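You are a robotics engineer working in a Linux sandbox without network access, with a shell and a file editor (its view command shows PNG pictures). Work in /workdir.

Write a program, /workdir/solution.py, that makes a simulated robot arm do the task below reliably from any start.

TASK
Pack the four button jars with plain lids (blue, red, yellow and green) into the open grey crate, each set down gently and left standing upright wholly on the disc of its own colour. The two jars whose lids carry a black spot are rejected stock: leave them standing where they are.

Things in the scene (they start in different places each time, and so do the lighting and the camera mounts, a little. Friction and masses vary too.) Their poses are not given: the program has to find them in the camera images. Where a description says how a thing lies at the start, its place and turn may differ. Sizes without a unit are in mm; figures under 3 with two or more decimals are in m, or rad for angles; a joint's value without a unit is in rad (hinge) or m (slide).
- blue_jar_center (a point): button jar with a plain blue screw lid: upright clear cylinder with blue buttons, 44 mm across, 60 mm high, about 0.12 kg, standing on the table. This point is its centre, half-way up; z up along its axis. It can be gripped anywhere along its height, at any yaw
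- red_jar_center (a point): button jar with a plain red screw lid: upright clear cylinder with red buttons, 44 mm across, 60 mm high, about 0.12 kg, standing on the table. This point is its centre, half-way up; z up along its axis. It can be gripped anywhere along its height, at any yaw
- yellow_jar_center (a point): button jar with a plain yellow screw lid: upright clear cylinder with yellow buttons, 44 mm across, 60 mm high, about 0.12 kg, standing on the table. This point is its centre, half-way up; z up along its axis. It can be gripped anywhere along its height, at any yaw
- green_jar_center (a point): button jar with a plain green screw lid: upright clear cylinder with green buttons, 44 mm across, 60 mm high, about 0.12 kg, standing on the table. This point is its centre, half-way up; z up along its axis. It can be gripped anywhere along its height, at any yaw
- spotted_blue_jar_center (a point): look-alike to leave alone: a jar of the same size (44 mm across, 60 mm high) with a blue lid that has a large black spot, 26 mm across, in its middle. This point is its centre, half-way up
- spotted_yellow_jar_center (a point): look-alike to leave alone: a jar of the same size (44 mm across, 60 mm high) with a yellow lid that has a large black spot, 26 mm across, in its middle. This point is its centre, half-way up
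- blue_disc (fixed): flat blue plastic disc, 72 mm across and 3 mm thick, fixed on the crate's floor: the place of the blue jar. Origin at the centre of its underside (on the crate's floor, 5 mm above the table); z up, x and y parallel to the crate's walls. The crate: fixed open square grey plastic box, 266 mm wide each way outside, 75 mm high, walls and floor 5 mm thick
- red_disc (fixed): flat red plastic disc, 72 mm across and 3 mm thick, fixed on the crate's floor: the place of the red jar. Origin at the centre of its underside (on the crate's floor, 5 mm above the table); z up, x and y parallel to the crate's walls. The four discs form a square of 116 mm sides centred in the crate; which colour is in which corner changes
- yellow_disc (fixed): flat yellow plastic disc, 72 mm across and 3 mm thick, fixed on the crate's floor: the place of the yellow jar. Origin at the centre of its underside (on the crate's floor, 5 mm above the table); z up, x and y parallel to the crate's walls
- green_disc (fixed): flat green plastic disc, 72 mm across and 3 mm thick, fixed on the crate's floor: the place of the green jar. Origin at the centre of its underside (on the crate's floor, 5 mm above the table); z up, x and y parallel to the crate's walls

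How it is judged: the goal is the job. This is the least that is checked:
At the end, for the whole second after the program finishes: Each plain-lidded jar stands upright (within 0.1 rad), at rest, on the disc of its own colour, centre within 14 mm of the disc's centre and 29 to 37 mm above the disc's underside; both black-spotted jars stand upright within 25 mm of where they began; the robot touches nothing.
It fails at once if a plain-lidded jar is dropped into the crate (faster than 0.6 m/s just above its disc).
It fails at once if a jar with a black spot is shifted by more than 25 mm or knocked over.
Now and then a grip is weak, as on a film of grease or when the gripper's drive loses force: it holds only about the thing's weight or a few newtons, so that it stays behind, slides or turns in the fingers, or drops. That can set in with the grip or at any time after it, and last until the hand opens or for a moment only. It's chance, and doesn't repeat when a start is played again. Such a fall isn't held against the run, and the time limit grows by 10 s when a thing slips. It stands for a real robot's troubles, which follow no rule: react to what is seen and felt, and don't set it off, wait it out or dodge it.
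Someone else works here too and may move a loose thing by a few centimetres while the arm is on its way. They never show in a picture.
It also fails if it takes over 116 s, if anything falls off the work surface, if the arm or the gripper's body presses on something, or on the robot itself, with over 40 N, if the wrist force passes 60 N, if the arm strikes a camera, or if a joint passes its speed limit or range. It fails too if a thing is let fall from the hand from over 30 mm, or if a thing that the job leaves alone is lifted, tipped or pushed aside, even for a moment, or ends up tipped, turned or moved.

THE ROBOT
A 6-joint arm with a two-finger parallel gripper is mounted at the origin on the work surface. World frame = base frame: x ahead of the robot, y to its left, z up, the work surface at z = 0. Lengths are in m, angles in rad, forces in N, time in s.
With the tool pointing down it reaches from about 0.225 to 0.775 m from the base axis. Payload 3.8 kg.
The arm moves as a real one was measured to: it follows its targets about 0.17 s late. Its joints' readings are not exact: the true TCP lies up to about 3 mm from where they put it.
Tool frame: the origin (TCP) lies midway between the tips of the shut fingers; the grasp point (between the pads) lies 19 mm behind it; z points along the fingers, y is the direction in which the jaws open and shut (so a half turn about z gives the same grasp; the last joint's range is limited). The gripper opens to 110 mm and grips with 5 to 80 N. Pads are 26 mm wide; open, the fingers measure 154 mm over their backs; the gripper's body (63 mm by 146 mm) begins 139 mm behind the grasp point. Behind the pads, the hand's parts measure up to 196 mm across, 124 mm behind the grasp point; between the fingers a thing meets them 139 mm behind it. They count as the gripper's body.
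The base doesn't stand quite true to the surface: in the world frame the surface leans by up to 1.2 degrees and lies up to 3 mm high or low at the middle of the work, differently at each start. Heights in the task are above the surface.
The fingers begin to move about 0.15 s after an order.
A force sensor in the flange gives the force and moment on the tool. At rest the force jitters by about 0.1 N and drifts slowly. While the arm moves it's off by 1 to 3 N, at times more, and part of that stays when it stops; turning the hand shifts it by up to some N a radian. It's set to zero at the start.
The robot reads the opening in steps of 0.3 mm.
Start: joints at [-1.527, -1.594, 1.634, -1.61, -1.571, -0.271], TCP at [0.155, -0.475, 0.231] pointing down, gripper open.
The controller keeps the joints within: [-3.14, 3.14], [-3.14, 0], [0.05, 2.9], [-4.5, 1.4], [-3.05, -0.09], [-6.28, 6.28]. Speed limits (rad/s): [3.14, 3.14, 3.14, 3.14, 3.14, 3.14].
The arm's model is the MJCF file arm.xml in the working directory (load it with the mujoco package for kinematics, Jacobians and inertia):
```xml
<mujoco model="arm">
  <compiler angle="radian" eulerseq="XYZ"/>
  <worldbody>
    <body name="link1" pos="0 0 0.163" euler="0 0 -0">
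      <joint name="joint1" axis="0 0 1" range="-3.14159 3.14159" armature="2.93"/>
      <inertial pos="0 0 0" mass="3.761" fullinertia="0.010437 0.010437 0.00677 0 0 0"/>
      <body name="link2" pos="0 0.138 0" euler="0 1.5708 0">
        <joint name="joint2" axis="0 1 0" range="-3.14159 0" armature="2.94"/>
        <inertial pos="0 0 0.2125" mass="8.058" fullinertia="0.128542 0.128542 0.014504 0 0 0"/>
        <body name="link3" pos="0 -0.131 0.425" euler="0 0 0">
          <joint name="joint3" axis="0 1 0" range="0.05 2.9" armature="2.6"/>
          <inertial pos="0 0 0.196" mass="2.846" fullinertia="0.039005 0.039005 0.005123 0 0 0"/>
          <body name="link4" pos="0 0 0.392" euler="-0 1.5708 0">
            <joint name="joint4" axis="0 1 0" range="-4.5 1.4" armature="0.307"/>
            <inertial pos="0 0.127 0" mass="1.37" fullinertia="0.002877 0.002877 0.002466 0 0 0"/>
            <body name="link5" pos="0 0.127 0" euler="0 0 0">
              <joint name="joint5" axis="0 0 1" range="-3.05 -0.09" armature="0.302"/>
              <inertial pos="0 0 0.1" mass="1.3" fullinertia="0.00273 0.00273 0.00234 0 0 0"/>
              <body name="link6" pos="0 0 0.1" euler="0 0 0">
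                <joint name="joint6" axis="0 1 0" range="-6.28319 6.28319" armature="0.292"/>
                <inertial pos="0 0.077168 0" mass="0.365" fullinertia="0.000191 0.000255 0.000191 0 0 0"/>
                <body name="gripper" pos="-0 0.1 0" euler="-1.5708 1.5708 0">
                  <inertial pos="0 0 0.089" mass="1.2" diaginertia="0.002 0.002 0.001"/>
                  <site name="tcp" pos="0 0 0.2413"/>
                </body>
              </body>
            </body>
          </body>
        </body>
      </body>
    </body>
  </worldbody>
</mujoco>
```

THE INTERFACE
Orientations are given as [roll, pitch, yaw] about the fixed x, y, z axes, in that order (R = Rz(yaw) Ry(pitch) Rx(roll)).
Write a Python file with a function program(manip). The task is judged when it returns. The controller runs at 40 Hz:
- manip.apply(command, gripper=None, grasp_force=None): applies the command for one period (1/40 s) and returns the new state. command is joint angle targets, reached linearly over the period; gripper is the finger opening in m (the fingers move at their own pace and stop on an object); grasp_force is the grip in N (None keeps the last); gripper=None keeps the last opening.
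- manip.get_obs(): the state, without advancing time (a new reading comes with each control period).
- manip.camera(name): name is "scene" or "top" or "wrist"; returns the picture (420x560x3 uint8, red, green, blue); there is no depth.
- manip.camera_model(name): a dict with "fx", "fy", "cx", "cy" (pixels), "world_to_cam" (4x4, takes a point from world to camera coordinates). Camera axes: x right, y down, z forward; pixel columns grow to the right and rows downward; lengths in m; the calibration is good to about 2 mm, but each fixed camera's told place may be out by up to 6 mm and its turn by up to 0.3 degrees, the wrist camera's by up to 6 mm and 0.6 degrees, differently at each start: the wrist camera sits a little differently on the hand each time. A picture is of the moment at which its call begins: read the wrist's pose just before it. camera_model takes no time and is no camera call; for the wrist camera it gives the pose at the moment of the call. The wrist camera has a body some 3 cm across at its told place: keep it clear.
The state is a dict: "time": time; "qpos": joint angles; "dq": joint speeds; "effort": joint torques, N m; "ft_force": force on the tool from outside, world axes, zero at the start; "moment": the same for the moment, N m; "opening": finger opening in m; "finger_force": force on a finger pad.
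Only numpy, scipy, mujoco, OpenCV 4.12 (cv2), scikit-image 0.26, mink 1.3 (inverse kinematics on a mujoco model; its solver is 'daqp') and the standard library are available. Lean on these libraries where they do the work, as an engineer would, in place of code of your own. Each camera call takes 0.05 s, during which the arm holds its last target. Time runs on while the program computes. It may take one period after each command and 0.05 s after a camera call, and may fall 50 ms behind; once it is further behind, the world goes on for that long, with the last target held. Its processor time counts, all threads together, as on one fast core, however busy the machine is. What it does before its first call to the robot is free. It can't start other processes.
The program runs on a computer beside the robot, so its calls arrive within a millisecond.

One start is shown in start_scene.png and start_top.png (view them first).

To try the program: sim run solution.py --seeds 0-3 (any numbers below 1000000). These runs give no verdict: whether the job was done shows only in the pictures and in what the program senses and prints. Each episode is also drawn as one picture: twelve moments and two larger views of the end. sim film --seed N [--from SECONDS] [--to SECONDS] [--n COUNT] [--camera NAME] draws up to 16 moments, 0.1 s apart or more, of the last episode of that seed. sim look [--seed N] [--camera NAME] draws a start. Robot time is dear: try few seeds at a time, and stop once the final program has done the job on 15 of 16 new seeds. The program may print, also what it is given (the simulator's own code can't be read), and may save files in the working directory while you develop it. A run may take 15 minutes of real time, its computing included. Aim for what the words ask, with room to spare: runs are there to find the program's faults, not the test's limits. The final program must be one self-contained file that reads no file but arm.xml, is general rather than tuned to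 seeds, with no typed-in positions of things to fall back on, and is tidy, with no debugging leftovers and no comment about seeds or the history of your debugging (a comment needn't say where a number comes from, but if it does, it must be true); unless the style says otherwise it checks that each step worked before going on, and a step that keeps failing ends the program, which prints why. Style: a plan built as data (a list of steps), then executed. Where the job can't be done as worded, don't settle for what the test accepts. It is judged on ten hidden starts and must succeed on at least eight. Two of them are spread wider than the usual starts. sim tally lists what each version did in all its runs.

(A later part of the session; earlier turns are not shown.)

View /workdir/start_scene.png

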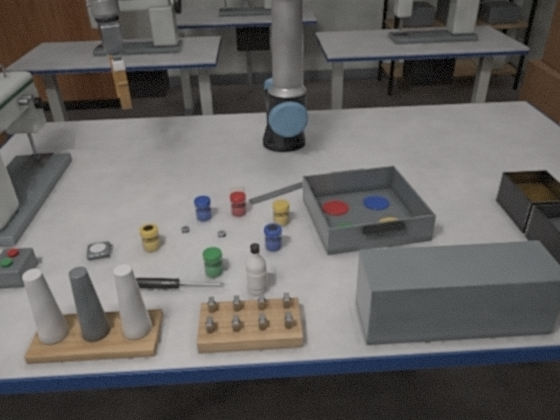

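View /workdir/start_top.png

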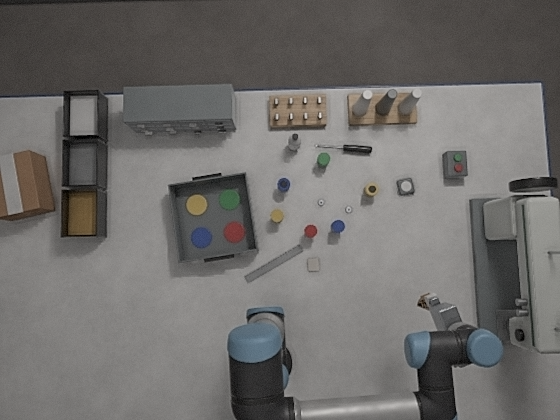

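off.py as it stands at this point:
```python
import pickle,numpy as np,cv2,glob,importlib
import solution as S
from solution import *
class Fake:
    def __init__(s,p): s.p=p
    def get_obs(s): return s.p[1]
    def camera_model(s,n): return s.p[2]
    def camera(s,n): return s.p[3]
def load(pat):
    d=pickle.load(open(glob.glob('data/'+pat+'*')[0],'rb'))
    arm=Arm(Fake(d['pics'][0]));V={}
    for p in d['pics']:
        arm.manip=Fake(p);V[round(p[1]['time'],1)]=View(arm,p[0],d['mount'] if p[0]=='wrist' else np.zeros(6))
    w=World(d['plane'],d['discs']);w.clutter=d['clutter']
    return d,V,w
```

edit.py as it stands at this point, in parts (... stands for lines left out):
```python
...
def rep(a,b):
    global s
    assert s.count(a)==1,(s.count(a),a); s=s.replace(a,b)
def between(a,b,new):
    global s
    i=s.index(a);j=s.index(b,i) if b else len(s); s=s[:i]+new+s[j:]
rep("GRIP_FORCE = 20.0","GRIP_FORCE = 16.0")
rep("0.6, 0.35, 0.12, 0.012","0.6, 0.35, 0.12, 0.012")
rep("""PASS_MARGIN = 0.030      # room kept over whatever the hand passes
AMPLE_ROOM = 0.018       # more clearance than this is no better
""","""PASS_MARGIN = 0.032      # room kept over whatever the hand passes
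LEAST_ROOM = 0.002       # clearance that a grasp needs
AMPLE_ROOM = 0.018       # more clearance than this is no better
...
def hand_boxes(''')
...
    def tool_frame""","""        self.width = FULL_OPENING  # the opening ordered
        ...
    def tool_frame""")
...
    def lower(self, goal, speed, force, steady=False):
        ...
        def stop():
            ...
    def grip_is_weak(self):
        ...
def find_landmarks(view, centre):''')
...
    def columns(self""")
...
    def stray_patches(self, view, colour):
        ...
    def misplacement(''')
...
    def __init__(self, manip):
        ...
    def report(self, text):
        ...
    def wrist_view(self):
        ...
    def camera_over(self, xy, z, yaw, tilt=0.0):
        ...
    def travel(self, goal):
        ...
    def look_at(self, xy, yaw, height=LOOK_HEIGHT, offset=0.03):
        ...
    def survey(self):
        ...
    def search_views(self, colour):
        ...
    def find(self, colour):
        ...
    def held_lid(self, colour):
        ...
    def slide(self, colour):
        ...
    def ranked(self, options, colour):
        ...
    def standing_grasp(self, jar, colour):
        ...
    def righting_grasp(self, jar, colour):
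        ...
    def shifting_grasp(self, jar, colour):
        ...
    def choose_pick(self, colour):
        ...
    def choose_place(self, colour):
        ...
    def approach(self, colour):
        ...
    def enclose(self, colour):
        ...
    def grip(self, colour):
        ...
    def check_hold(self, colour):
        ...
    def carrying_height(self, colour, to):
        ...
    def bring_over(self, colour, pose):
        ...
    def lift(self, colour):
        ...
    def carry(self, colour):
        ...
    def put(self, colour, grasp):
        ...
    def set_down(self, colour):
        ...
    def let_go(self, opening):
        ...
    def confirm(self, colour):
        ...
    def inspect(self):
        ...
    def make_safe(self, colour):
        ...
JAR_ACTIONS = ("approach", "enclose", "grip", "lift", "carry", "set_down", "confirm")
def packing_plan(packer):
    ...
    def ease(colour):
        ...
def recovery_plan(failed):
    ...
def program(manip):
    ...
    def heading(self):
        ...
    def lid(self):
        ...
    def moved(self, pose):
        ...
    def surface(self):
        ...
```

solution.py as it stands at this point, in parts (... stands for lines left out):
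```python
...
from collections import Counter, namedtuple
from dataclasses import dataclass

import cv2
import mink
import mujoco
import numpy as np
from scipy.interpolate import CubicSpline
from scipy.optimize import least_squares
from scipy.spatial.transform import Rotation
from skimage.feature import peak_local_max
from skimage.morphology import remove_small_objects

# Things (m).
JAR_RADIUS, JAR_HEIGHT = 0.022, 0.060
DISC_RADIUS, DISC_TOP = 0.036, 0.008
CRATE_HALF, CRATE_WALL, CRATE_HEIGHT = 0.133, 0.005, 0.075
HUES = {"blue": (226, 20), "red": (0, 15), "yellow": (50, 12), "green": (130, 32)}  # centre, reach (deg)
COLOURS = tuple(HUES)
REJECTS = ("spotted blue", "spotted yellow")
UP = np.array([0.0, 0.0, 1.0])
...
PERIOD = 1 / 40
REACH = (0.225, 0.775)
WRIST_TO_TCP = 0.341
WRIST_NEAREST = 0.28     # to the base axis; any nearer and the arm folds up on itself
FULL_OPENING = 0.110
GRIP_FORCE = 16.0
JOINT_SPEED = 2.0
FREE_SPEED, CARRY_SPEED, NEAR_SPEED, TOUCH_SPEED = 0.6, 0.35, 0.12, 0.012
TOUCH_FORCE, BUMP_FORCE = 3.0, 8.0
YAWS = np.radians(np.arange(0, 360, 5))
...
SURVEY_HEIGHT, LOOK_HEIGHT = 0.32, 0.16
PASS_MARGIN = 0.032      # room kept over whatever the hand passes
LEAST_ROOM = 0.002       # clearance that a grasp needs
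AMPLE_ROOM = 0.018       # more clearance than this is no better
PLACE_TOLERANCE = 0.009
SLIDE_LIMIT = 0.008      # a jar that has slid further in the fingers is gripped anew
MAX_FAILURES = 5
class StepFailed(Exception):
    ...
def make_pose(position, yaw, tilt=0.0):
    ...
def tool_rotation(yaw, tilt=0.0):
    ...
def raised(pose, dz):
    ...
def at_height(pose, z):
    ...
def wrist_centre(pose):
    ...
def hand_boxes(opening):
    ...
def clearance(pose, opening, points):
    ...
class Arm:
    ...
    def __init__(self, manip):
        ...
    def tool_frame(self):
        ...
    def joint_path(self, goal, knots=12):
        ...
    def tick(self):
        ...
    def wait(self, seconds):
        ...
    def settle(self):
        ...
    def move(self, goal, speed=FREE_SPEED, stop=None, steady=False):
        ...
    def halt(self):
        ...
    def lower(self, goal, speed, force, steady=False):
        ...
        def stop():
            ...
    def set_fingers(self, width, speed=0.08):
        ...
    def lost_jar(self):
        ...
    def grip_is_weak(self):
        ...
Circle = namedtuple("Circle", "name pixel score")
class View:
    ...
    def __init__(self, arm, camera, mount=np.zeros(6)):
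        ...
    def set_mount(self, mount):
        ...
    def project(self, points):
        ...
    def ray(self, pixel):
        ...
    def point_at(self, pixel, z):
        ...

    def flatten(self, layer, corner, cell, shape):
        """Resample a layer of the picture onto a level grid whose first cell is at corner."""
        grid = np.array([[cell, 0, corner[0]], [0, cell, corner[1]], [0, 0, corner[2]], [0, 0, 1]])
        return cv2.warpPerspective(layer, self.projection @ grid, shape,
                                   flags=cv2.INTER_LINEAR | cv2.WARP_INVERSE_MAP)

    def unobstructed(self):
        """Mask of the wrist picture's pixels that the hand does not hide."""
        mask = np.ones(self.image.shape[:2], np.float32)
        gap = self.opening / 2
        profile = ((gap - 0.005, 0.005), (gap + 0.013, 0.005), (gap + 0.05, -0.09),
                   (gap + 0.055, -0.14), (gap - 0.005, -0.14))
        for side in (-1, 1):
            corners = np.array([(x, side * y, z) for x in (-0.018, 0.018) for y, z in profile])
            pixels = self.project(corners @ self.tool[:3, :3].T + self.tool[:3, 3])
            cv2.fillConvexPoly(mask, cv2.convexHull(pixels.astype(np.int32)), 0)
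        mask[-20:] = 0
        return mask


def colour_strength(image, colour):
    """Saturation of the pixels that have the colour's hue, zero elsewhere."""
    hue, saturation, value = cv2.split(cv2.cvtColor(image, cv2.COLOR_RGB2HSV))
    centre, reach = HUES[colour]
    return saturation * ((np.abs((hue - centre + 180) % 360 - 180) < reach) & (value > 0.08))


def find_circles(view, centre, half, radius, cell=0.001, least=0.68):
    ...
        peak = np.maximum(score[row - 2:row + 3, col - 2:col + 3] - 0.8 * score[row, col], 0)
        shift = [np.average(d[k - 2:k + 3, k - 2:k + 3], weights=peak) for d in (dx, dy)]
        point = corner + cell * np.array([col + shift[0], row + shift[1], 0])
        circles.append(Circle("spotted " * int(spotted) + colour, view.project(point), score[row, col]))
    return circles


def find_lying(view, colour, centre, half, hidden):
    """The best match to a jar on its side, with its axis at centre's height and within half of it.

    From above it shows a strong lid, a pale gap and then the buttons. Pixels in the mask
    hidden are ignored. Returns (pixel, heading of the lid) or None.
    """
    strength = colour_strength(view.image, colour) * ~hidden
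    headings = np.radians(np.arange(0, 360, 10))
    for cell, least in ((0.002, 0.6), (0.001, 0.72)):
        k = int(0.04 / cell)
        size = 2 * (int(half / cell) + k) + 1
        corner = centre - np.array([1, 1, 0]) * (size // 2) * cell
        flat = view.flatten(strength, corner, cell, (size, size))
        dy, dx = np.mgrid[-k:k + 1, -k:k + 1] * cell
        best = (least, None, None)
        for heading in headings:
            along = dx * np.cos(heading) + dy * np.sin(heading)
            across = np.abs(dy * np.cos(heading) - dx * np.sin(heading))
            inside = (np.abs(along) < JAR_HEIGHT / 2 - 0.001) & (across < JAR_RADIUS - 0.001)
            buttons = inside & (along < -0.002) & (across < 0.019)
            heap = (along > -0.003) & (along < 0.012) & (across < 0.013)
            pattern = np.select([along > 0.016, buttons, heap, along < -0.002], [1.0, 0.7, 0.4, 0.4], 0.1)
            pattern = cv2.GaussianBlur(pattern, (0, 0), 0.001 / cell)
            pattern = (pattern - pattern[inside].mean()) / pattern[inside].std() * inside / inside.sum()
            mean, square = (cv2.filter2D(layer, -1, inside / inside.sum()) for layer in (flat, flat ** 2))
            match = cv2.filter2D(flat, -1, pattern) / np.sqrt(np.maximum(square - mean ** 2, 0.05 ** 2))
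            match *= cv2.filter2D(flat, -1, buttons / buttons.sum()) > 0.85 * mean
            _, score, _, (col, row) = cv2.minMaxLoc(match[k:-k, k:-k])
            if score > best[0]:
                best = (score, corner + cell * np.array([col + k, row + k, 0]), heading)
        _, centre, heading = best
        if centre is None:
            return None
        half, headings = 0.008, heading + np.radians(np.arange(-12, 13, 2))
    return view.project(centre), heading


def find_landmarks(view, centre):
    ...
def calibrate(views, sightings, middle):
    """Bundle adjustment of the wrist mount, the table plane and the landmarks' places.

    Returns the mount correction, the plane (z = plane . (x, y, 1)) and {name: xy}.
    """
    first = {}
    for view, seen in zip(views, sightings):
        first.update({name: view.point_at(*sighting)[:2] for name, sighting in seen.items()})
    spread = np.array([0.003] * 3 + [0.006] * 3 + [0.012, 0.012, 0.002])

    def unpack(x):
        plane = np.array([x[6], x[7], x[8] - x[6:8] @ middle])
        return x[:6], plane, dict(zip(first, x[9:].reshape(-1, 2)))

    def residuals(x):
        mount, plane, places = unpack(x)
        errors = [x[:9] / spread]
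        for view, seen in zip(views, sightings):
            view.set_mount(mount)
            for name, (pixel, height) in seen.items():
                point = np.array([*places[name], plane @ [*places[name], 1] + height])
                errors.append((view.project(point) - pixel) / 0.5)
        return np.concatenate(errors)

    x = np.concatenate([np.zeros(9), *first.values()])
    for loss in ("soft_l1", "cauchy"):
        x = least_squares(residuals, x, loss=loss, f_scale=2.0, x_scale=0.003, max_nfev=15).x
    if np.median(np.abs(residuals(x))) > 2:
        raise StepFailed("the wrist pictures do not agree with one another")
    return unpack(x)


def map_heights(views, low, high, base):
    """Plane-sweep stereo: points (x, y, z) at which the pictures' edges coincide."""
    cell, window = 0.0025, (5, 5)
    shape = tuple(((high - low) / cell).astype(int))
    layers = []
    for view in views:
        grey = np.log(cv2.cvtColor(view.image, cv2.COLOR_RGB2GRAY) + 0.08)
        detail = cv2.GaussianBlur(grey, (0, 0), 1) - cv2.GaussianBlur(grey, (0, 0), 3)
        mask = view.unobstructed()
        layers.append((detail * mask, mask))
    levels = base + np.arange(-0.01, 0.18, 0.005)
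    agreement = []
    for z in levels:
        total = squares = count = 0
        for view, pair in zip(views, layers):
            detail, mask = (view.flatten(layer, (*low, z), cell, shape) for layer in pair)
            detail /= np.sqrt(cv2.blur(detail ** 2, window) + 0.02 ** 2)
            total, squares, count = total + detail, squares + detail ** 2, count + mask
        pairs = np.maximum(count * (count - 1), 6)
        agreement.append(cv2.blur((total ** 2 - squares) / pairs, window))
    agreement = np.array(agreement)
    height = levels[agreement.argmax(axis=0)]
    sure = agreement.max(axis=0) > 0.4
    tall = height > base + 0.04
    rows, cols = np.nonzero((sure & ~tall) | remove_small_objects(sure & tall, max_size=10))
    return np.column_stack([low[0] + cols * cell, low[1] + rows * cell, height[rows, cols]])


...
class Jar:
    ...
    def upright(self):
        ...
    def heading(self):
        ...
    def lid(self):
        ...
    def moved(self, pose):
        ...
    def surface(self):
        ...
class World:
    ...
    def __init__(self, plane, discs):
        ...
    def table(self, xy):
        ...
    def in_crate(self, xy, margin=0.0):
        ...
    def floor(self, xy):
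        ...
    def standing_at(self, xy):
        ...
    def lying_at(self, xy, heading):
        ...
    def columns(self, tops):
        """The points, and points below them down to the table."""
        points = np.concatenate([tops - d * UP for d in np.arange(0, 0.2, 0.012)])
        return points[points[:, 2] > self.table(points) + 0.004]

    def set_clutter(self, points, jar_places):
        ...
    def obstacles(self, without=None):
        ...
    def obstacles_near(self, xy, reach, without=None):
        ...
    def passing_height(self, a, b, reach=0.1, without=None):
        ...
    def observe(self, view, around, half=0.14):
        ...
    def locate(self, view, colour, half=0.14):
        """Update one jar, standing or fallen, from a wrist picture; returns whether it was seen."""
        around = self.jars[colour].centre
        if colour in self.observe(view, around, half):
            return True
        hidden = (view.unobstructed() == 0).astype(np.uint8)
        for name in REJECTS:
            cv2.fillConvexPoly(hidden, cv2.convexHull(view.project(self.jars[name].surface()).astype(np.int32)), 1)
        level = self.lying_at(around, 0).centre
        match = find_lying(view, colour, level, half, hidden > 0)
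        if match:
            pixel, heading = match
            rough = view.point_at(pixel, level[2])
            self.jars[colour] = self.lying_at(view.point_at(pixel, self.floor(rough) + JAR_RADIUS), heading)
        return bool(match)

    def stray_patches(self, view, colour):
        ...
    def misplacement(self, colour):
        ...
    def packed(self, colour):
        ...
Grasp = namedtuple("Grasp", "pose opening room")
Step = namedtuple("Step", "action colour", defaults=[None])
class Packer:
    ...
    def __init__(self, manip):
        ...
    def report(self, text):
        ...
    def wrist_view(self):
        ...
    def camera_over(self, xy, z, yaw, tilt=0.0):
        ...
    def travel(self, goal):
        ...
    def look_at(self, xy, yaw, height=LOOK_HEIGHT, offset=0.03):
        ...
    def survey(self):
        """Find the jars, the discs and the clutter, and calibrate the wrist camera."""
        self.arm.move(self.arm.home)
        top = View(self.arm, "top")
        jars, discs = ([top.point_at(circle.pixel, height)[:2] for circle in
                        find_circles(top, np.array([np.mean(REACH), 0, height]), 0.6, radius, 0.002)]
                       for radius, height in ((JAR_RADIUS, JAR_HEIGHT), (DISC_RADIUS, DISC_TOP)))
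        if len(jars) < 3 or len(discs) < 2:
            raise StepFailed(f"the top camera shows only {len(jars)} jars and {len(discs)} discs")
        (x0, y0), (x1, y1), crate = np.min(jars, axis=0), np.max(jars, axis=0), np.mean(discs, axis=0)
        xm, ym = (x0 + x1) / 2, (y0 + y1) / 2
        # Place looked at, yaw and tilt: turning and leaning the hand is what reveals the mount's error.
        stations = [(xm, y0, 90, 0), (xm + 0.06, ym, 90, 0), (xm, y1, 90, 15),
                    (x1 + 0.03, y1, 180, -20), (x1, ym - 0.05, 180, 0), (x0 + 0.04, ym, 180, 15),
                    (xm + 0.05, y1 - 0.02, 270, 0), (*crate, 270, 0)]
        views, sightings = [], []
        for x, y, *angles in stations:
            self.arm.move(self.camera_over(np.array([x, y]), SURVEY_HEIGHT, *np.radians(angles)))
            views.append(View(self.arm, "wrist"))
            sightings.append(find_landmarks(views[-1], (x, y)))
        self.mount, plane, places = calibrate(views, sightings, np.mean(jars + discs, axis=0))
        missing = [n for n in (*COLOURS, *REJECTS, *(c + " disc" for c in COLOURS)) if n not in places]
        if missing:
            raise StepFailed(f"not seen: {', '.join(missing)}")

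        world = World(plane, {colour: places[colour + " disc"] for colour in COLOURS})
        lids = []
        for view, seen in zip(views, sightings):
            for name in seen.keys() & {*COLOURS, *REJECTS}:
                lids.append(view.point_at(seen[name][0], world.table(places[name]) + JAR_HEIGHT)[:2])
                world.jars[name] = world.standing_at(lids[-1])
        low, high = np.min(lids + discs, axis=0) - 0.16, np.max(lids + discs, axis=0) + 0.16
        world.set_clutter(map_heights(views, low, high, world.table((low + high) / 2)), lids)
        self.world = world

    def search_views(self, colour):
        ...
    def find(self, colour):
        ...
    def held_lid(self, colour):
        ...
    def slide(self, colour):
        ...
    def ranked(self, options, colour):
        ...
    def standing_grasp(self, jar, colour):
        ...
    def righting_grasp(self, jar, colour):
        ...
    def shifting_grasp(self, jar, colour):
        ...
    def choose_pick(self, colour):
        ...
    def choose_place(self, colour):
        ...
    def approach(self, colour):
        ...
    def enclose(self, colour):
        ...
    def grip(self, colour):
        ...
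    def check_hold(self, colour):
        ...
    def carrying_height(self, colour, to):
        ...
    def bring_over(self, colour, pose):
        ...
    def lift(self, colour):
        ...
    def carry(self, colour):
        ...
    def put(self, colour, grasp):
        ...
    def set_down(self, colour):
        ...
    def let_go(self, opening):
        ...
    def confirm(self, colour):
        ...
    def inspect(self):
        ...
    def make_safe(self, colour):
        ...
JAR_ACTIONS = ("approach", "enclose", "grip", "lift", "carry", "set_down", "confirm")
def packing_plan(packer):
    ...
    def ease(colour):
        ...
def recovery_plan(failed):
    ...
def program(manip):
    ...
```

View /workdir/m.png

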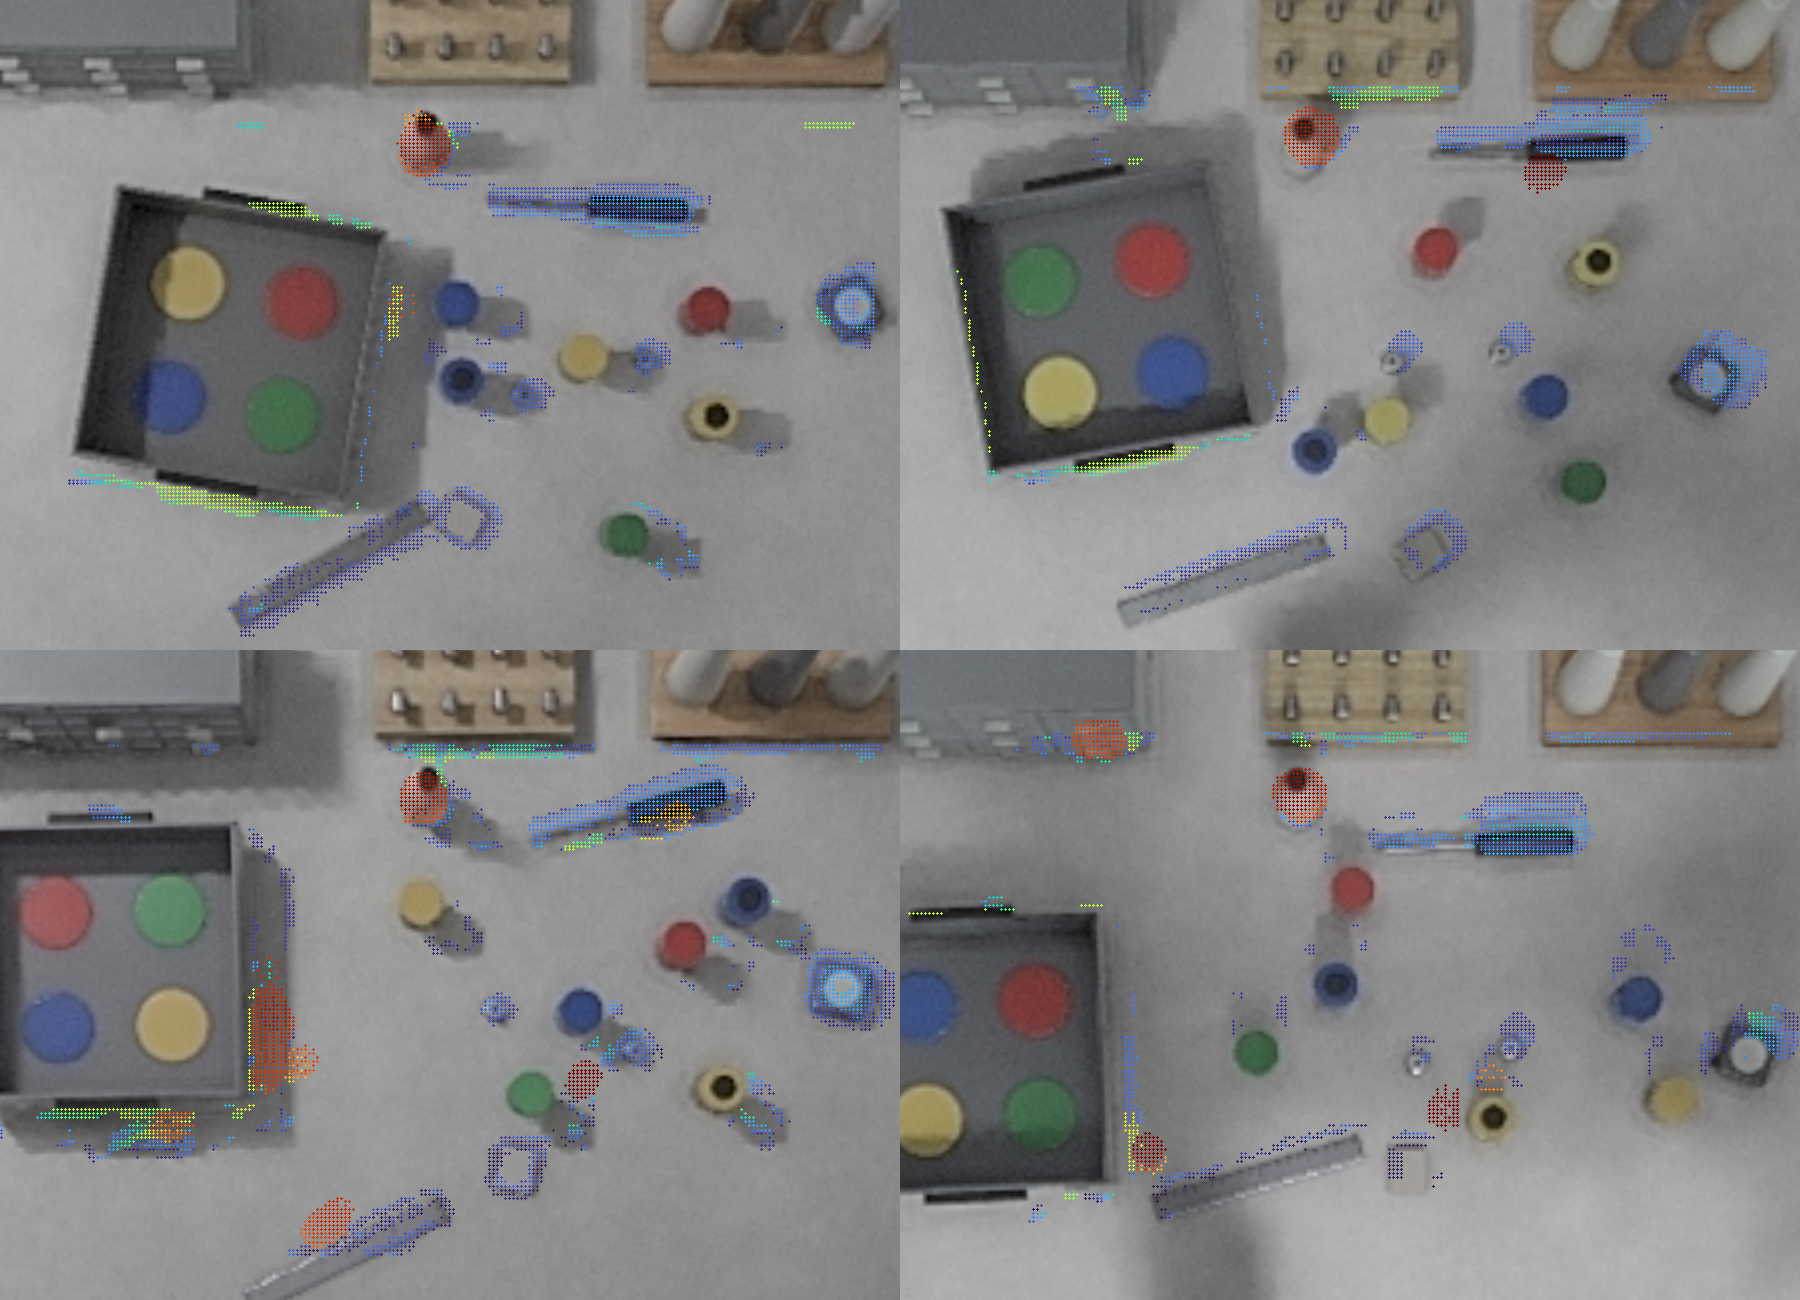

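```bash
cd /workdir; cat > t8.py <<'E'
from off import *
import sys
from scipy import ndimage as ni
src=open('solution.py').read()
src=src.replace("    agreement = np.array(agreement)\n","    agreement = np.array(agreement);return agreement,levels\n")
g={};exec(src,g)
out={}
for r in 'run000 run002 run003 run004 run005'.split():
    d,V,w=load(r);vs=[V[t] for t in sorted(V)[1:9]]
    low,high=np.array([.28,-.52]),np.array([.84,.3])
    A,L=g['map_heights'](vs,low,high,w.table((low+high)/2));out[r]=(A,L,vs,w,low,V[min(V)])
pickle.dump(out,open('data/sweep.pkl','wb'))
E
python t8.py; cat > t9.py <<'E'
from off import *
from scipy import ndimage as ni
out=pickle.load(open('data/sweep.pkl','rb'));ims=[]
for r,(A,L,vs,w,low,top) in list(out.items())[1:]:
    lev,rows,cols=np.nonzero(A>.4);P=np.column_stack([low[0]+cols*.0025,low[1]+rows*.0025,L[lev]]);s=A[lev,rows,cols]
    wins=np.zeros(len(P));vis=np.zeros(len(P))
    for v in vs:
        u=v.project(P).round().astype(int);ok=(u>=0).all(1)&(u<[560,420]).all(1);ok[ok]=v.unobstructed()[u[ok,1],u[ok,0]]>0
        best=np.zeros((420,560),np.float32);np.maximum.at(best,(u[ok,1],u[ok,0]),s[ok]);best=cv2.dilate(best,np.ones((3,3)))
        wins[ok]+=s[ok]>best[u[ok,1],u[ok,0]]-.06;vis+=ok
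    keep=(wins>=.75*vis)&(s>.45)&(s>=A.max(0)[rows,cols])
    P=P[keep];s=s[keep];h=P[:,2]-w.table(P);k=h>.008;P,h,s=P[k],h[k],s[k]
    f=(top.flatten(top.image,(.25,-.55,.03),.001,(650,900))[...,::-1]*255).astype(np.uint8).copy()
    col=cv2.applyColorMap(np.clip(h/.13*255,0,255).astype(np.uint8)[:,None],cv2.COLORMAP_TURBO)[:,0]
    for p,c in zip(P,col):cv2.circle(f,(int((p[0]-.25)*1000),int((p[1]+.55)*1000)),1,c.tolist(),-1)
    ims.append(f.transpose(1,0,2)[::-1,::-1])
    m=np.zeros(A.shape[1:]);t=h>.085;m[((P[t,1]-low[1])/.0025).round().astype(int),((P[t,0]-low[0])/.0025).round().astype(int)]=s[t]
    lab,n=ni.label(m>0,np.ones((3,3)));print(r,[(int((lab==i).sum()),round(float(m[lab==i].max()),2)) for i in range(1,n+1)])
cv2.imwrite('m.png',np.vstack([np.hstack(ims[i:i+2]) for i in range(0,len(ims),2)]))
E
python t9.py
```

View /workdir/m.png

```text
run002 [(49, 1.06), (11, 0.62), (2, 0.51), (1, 0.46), (1, 0.45), (2, 0.75), (9, 1.09), (1, 1.02), (5, 1.01)]
run003 [(7, 0.51), (51, 1.15), (2, 0.58), (2, 0.58), (19, 0.59), (3, 0.54), (14, 0.69), (2, 0.48), (5, 0.54), (6, 0.51), (10, 0.56)]
run004 [(5, 0.58), (11, 0.87), (24, 0.67), (28, 0.56), (1, 0.49), (5, 1.2), (1, 1.08), (2, 0.8), (2, 1.1), (1, 0.48), (2, 0.5), (1, 0.56), (10, 0.51)]
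run005 [(1, 0.47), (65, 1.0), (17, 1.21), (6, 0.9), (1, 1.09), (1, 0.8), (2, 0.85), (1, 1.02), (1, 0.88), (1, 0.54), (1, 1.05), (1, 0.95), (3, 0.93), (2, 0.49), (1, 0.57), (1, 0.45), (2, 0.5), (12, 0.76), (1, 0.79), (25, 0.66), (2, 0.74), (9, 1.04), (2, 0.51), (4, 0.59), (1, 0.76)]
```

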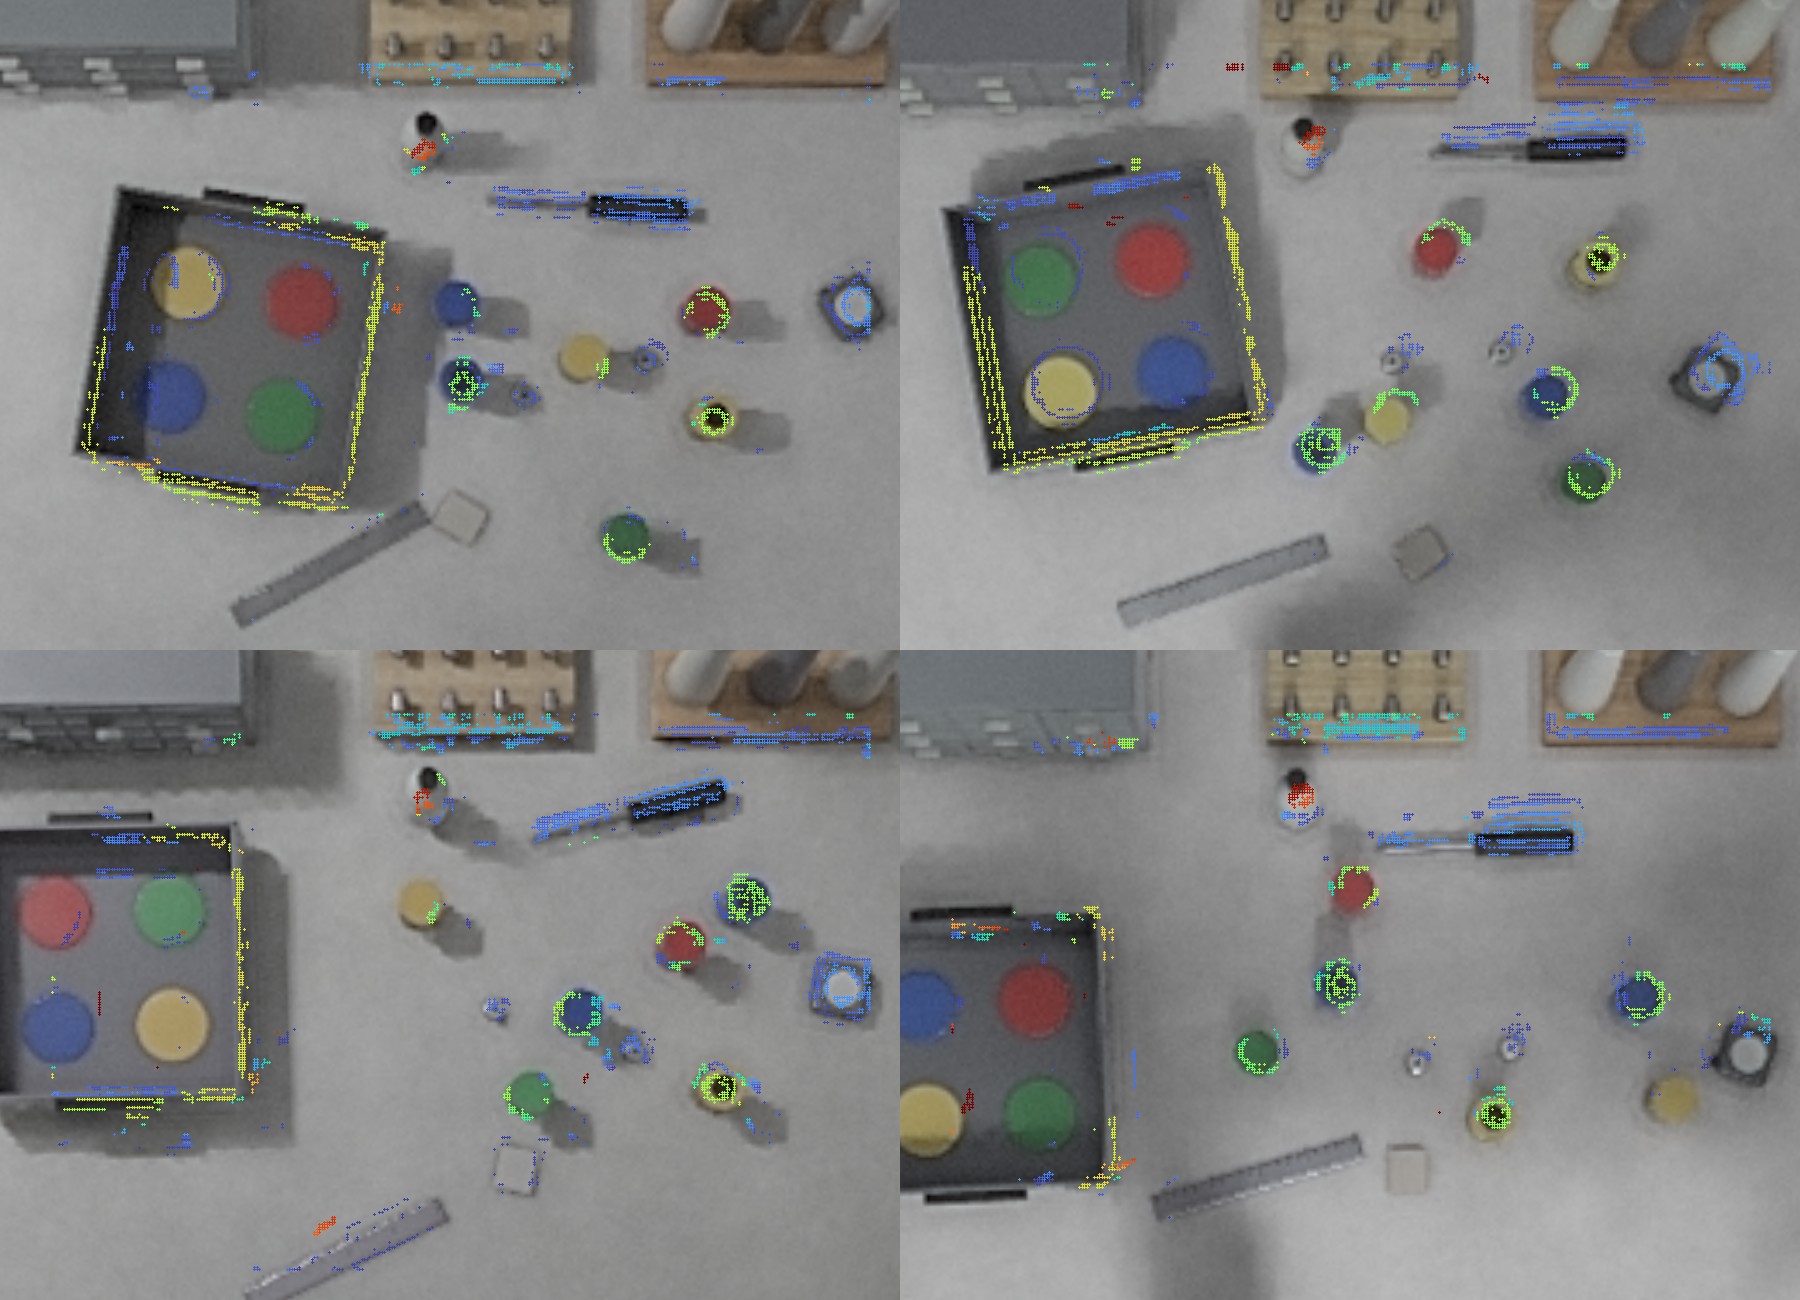

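```bash
cd /workdir; cat > t9.py <<'E'
from off import *
from scipy import ndimage as ni
out=pickle.load(open('data/sweep.pkl','rb'));ims=[]
for r,(A,L,vs,w,low,top) in list(out.items()):
    s=A.max(0);H=L[A.argmax(0)];X,Y=np.meshgrid(low[0]+np.arange(s.shape[1])*.0025,low[1]+np.arange(s.shape[0])*.0025);P=np.dstack([X,Y,H]);h=H-w.table(P)
    lab,n=ni.label((s>.4)&(h>.085)&~w.in_crate(P,.01),np.ones((3,3)))
    print(r,[(P[lab==i].mean(0).round(2).tolist(),int((lab==i).sum()),int((s[lab==i]>.7).sum())) for i in range(1,n+1) if (s[lab==i]>.7).sum()>1])
    keep=np.zeros_like(s,bool)
    for lo,hi in((.008,.035),(.035,1)):
        lab,n=ni.label((s>.4)&(h>lo)&(h<=hi));keep|=(np.bincount(lab[s>.65],minlength=n+1)>=15)[lab]&(lab>0)
    P,h=P[keep],h[keep]
    f=(top.flatten(top.image,(.25,-.55,.03),.001,(650,900))[...,::-1]*255).astype(np.uint8).copy()
    col=cv2.applyColorMap(np.clip(h/.13*255,0,255).astype(np.uint8)[:,None],cv2.COLORMAP_TURBO)[:,0]
    for p,c in zip(P,col):cv2.circle(f,(int((p[0]-.25)*1000),int((p[1]+.55)*1000)),1,c.tolist(),-1)
    ims.append(f.transpose(1,0,2)[::-1,::-1])
ims=ims[1:]
cv2.imwrite('m.png',np.vstack([np.hstack(ims[i:i+2]) for i in range(0,len(ims),2)]))
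E
python t9.py
```

View /workdir/m.png

```text
run000 [([0.7, -0.11, 0.12], 130, 78), ([0.83, 0.1, 0.14], 17, 4), ([0.82, 0.1, 0.14], 2, 2)]
run002 [([0.75, -0.07, 0.11], 123, 84)]
run003 [([0.76, -0.06, 0.11], 132, 85)]
run004 [([0.73, -0.33, 0.08], 7, 7), ([0.75, -0.07, 0.11], 89, 10), ([0.51, 0.08, 0.1], 244, 86)]
run005 [([0.75, -0.05, 0.11], 118, 68), ([0.4, 0.11, 0.11], 130, 37), ([0.81, 0.15, 0.1], 56, 28)]
```

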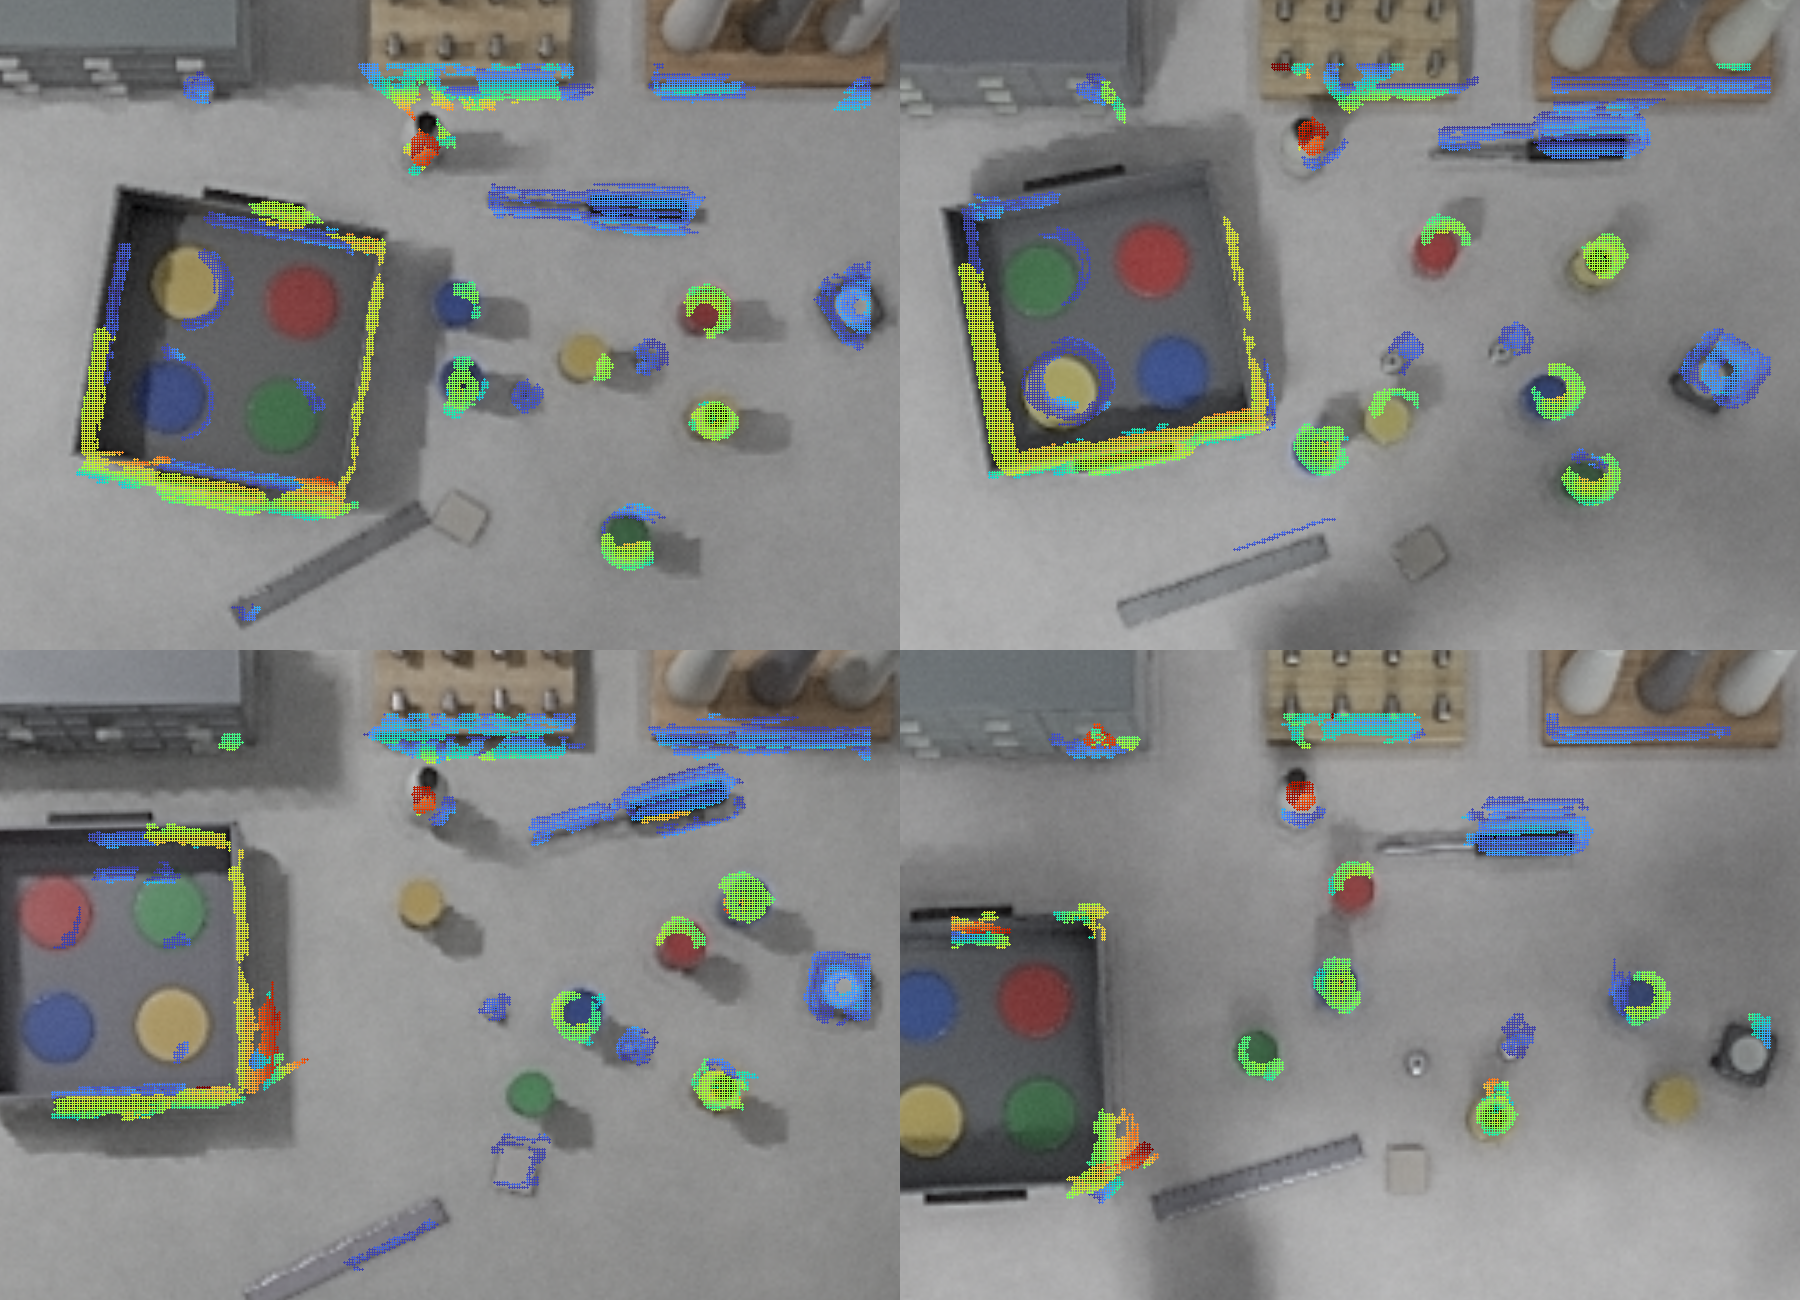

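```bash
cd /workdir; cat > edit3.py <<'E'
exec(open('edit.py').read().split("rep(\"GRIP_FORCE")[0])
rep("from skimage.morphology import remove_small_objects\n","")
rep("from scipy.interpolate","from scipy import ndimage\nfrom scipy.interpolate")
between("    def unobstructed","\n\ndef colour_strength",'''    def unobstructed(self, bodies=()):
        """Mask of the wrist picture's pixels that neither the hand nor these convex point sets cover."""
        gap = self.opening / 2
        profile = ((gap, 0.002), (gap + 0.01, 0.002), (gap + 0.047, -0.09), (gap + 0.052, -0.14), (gap, -0.14))
        fingers = [np.array([(x, side * y, z) for x in (-0.015, 0.015) for y, z in profile])
                   @ self.tool[:3, :3].T + self.tool[:3, 3] for side in (-1, 1)]
        mask = np.ones(self.image.shape[:2], np.float32)
        for points in (*fingers, *bodies):
            cv2.fillConvexPoly(mask, cv2.convexHull(self.project(points).astype(np.int32)), 0)
        mask[-15:] = 0
        return cv2.erode(mask, np.ones((11, 11)))
''')
rep('''def find_lying(view, colour, centre, half, hidden):''','''def find_lying(view, colour, centre, half, known):''')
rep('''Pixels in the mask
    hidden are ignored.''','''The known bodies
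    are masked out.''')
rep("* ~hidden","* view.unobstructed(known)")
between("        hidden = (view.unob","        level = self.lying_at","")
rep("half, hidden > 0)","half, [self.jars[name].surface() for name in REJECTS])")
rep('''def map_heights(views, low, high, base):
    """Plane-sweep stereo: points (x, y, z) at which the pictures' edges coincide."""''','''def map_heights(views, known, low, high, base):
    """Plane-sweep stereo: points (x, y, z), other than the known bodies', where the pictures' edges coincide."""''')
rep("        mask = view.unobstructed()\n","        mask = view.unobstructed(known)\n")
between("    sure = agreement.max","    return np.column_stack([low[0]",'''    best, tall = agreement.max(axis=0), height > base + 0.04
    real = np.zeros_like(tall)
    for band in (tall, ~tall):  # a patch counts if it has a core that matches well
        patches, _ = ndimage.label(band & (best > 0.4))
        cores = np.bincount(patches[best > 0.6], minlength=patches.max() + 1)
        real |= (patches > 0) & (cores[patches] >= 10)
    rows, cols = np.nonzero(real)
''')
rep("        world.set_clutter(map_heights(views, low,","        known = [world.walls, *(jar.surface() for jar in world.jars.values())]\n        world.set_clutter(map_heights(views, known, low,")
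rep("self.table(points) + 0.004]","self.table(points) + 0.006]")
rep("[0.006] * 3 + [0.012, 0.012, 0.002]","[0.006, 0.006, 0.012] + [0.012, 0.012, 0.002]")
open('solution.py','w').write(s)
E
python edit3.py; cat > t10.py <<'E'
from off import *
import sys
ims=[]
for r in sys.argv[1:]:
    d,V,w=load(r);top=V[min(V)];vs=[V[t] for t in sorted(V)[1:9]];lids=[]
    for v in vs:
        for n in w.observe(v,np.array([.55,-.2]),.33): lids.append(w.jars[n].centre[:2])
    discs=list(w.discs.values());low, high = np.min(lids + discs, axis=0) - 0.16, np.max(lids + discs, axis=0) + 0.16
    w.set_clutter(map_heights(vs,[w.walls,*(j.surface() for j in w.jars.values())],low,high,w.table((low+high)/2)),lids)
    f=(top.flatten(top.image,(.25,-.55,.03),.001,(650,900))[...,::-1]*255).astype(np.uint8).copy()
    P=w.clutter[np.argsort(w.clutter[:,2])];h=P[:,2]-w.table(P)
    col=cv2.applyColorMap(np.clip(h/.13*255,0,255).astype(np.uint8)[:,None],cv2.COLORMAP_TURBO)[:,0]
    for p,c in zip(P,col):cv2.circle(f,(int((p[0]-.25)*1000),int((p[1]+.55)*1000)),1,c.tolist(),-1)
    ims.append(f.transpose(1,0,2)[::-1,::-1])
cv2.imwrite('m.png',np.vstack([np.hstack(ims[i:i+2]) for i in range(0,len(ims),2)]))
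E
python t10.py run002 run003 run004 run005
```

View /workdir/m.png

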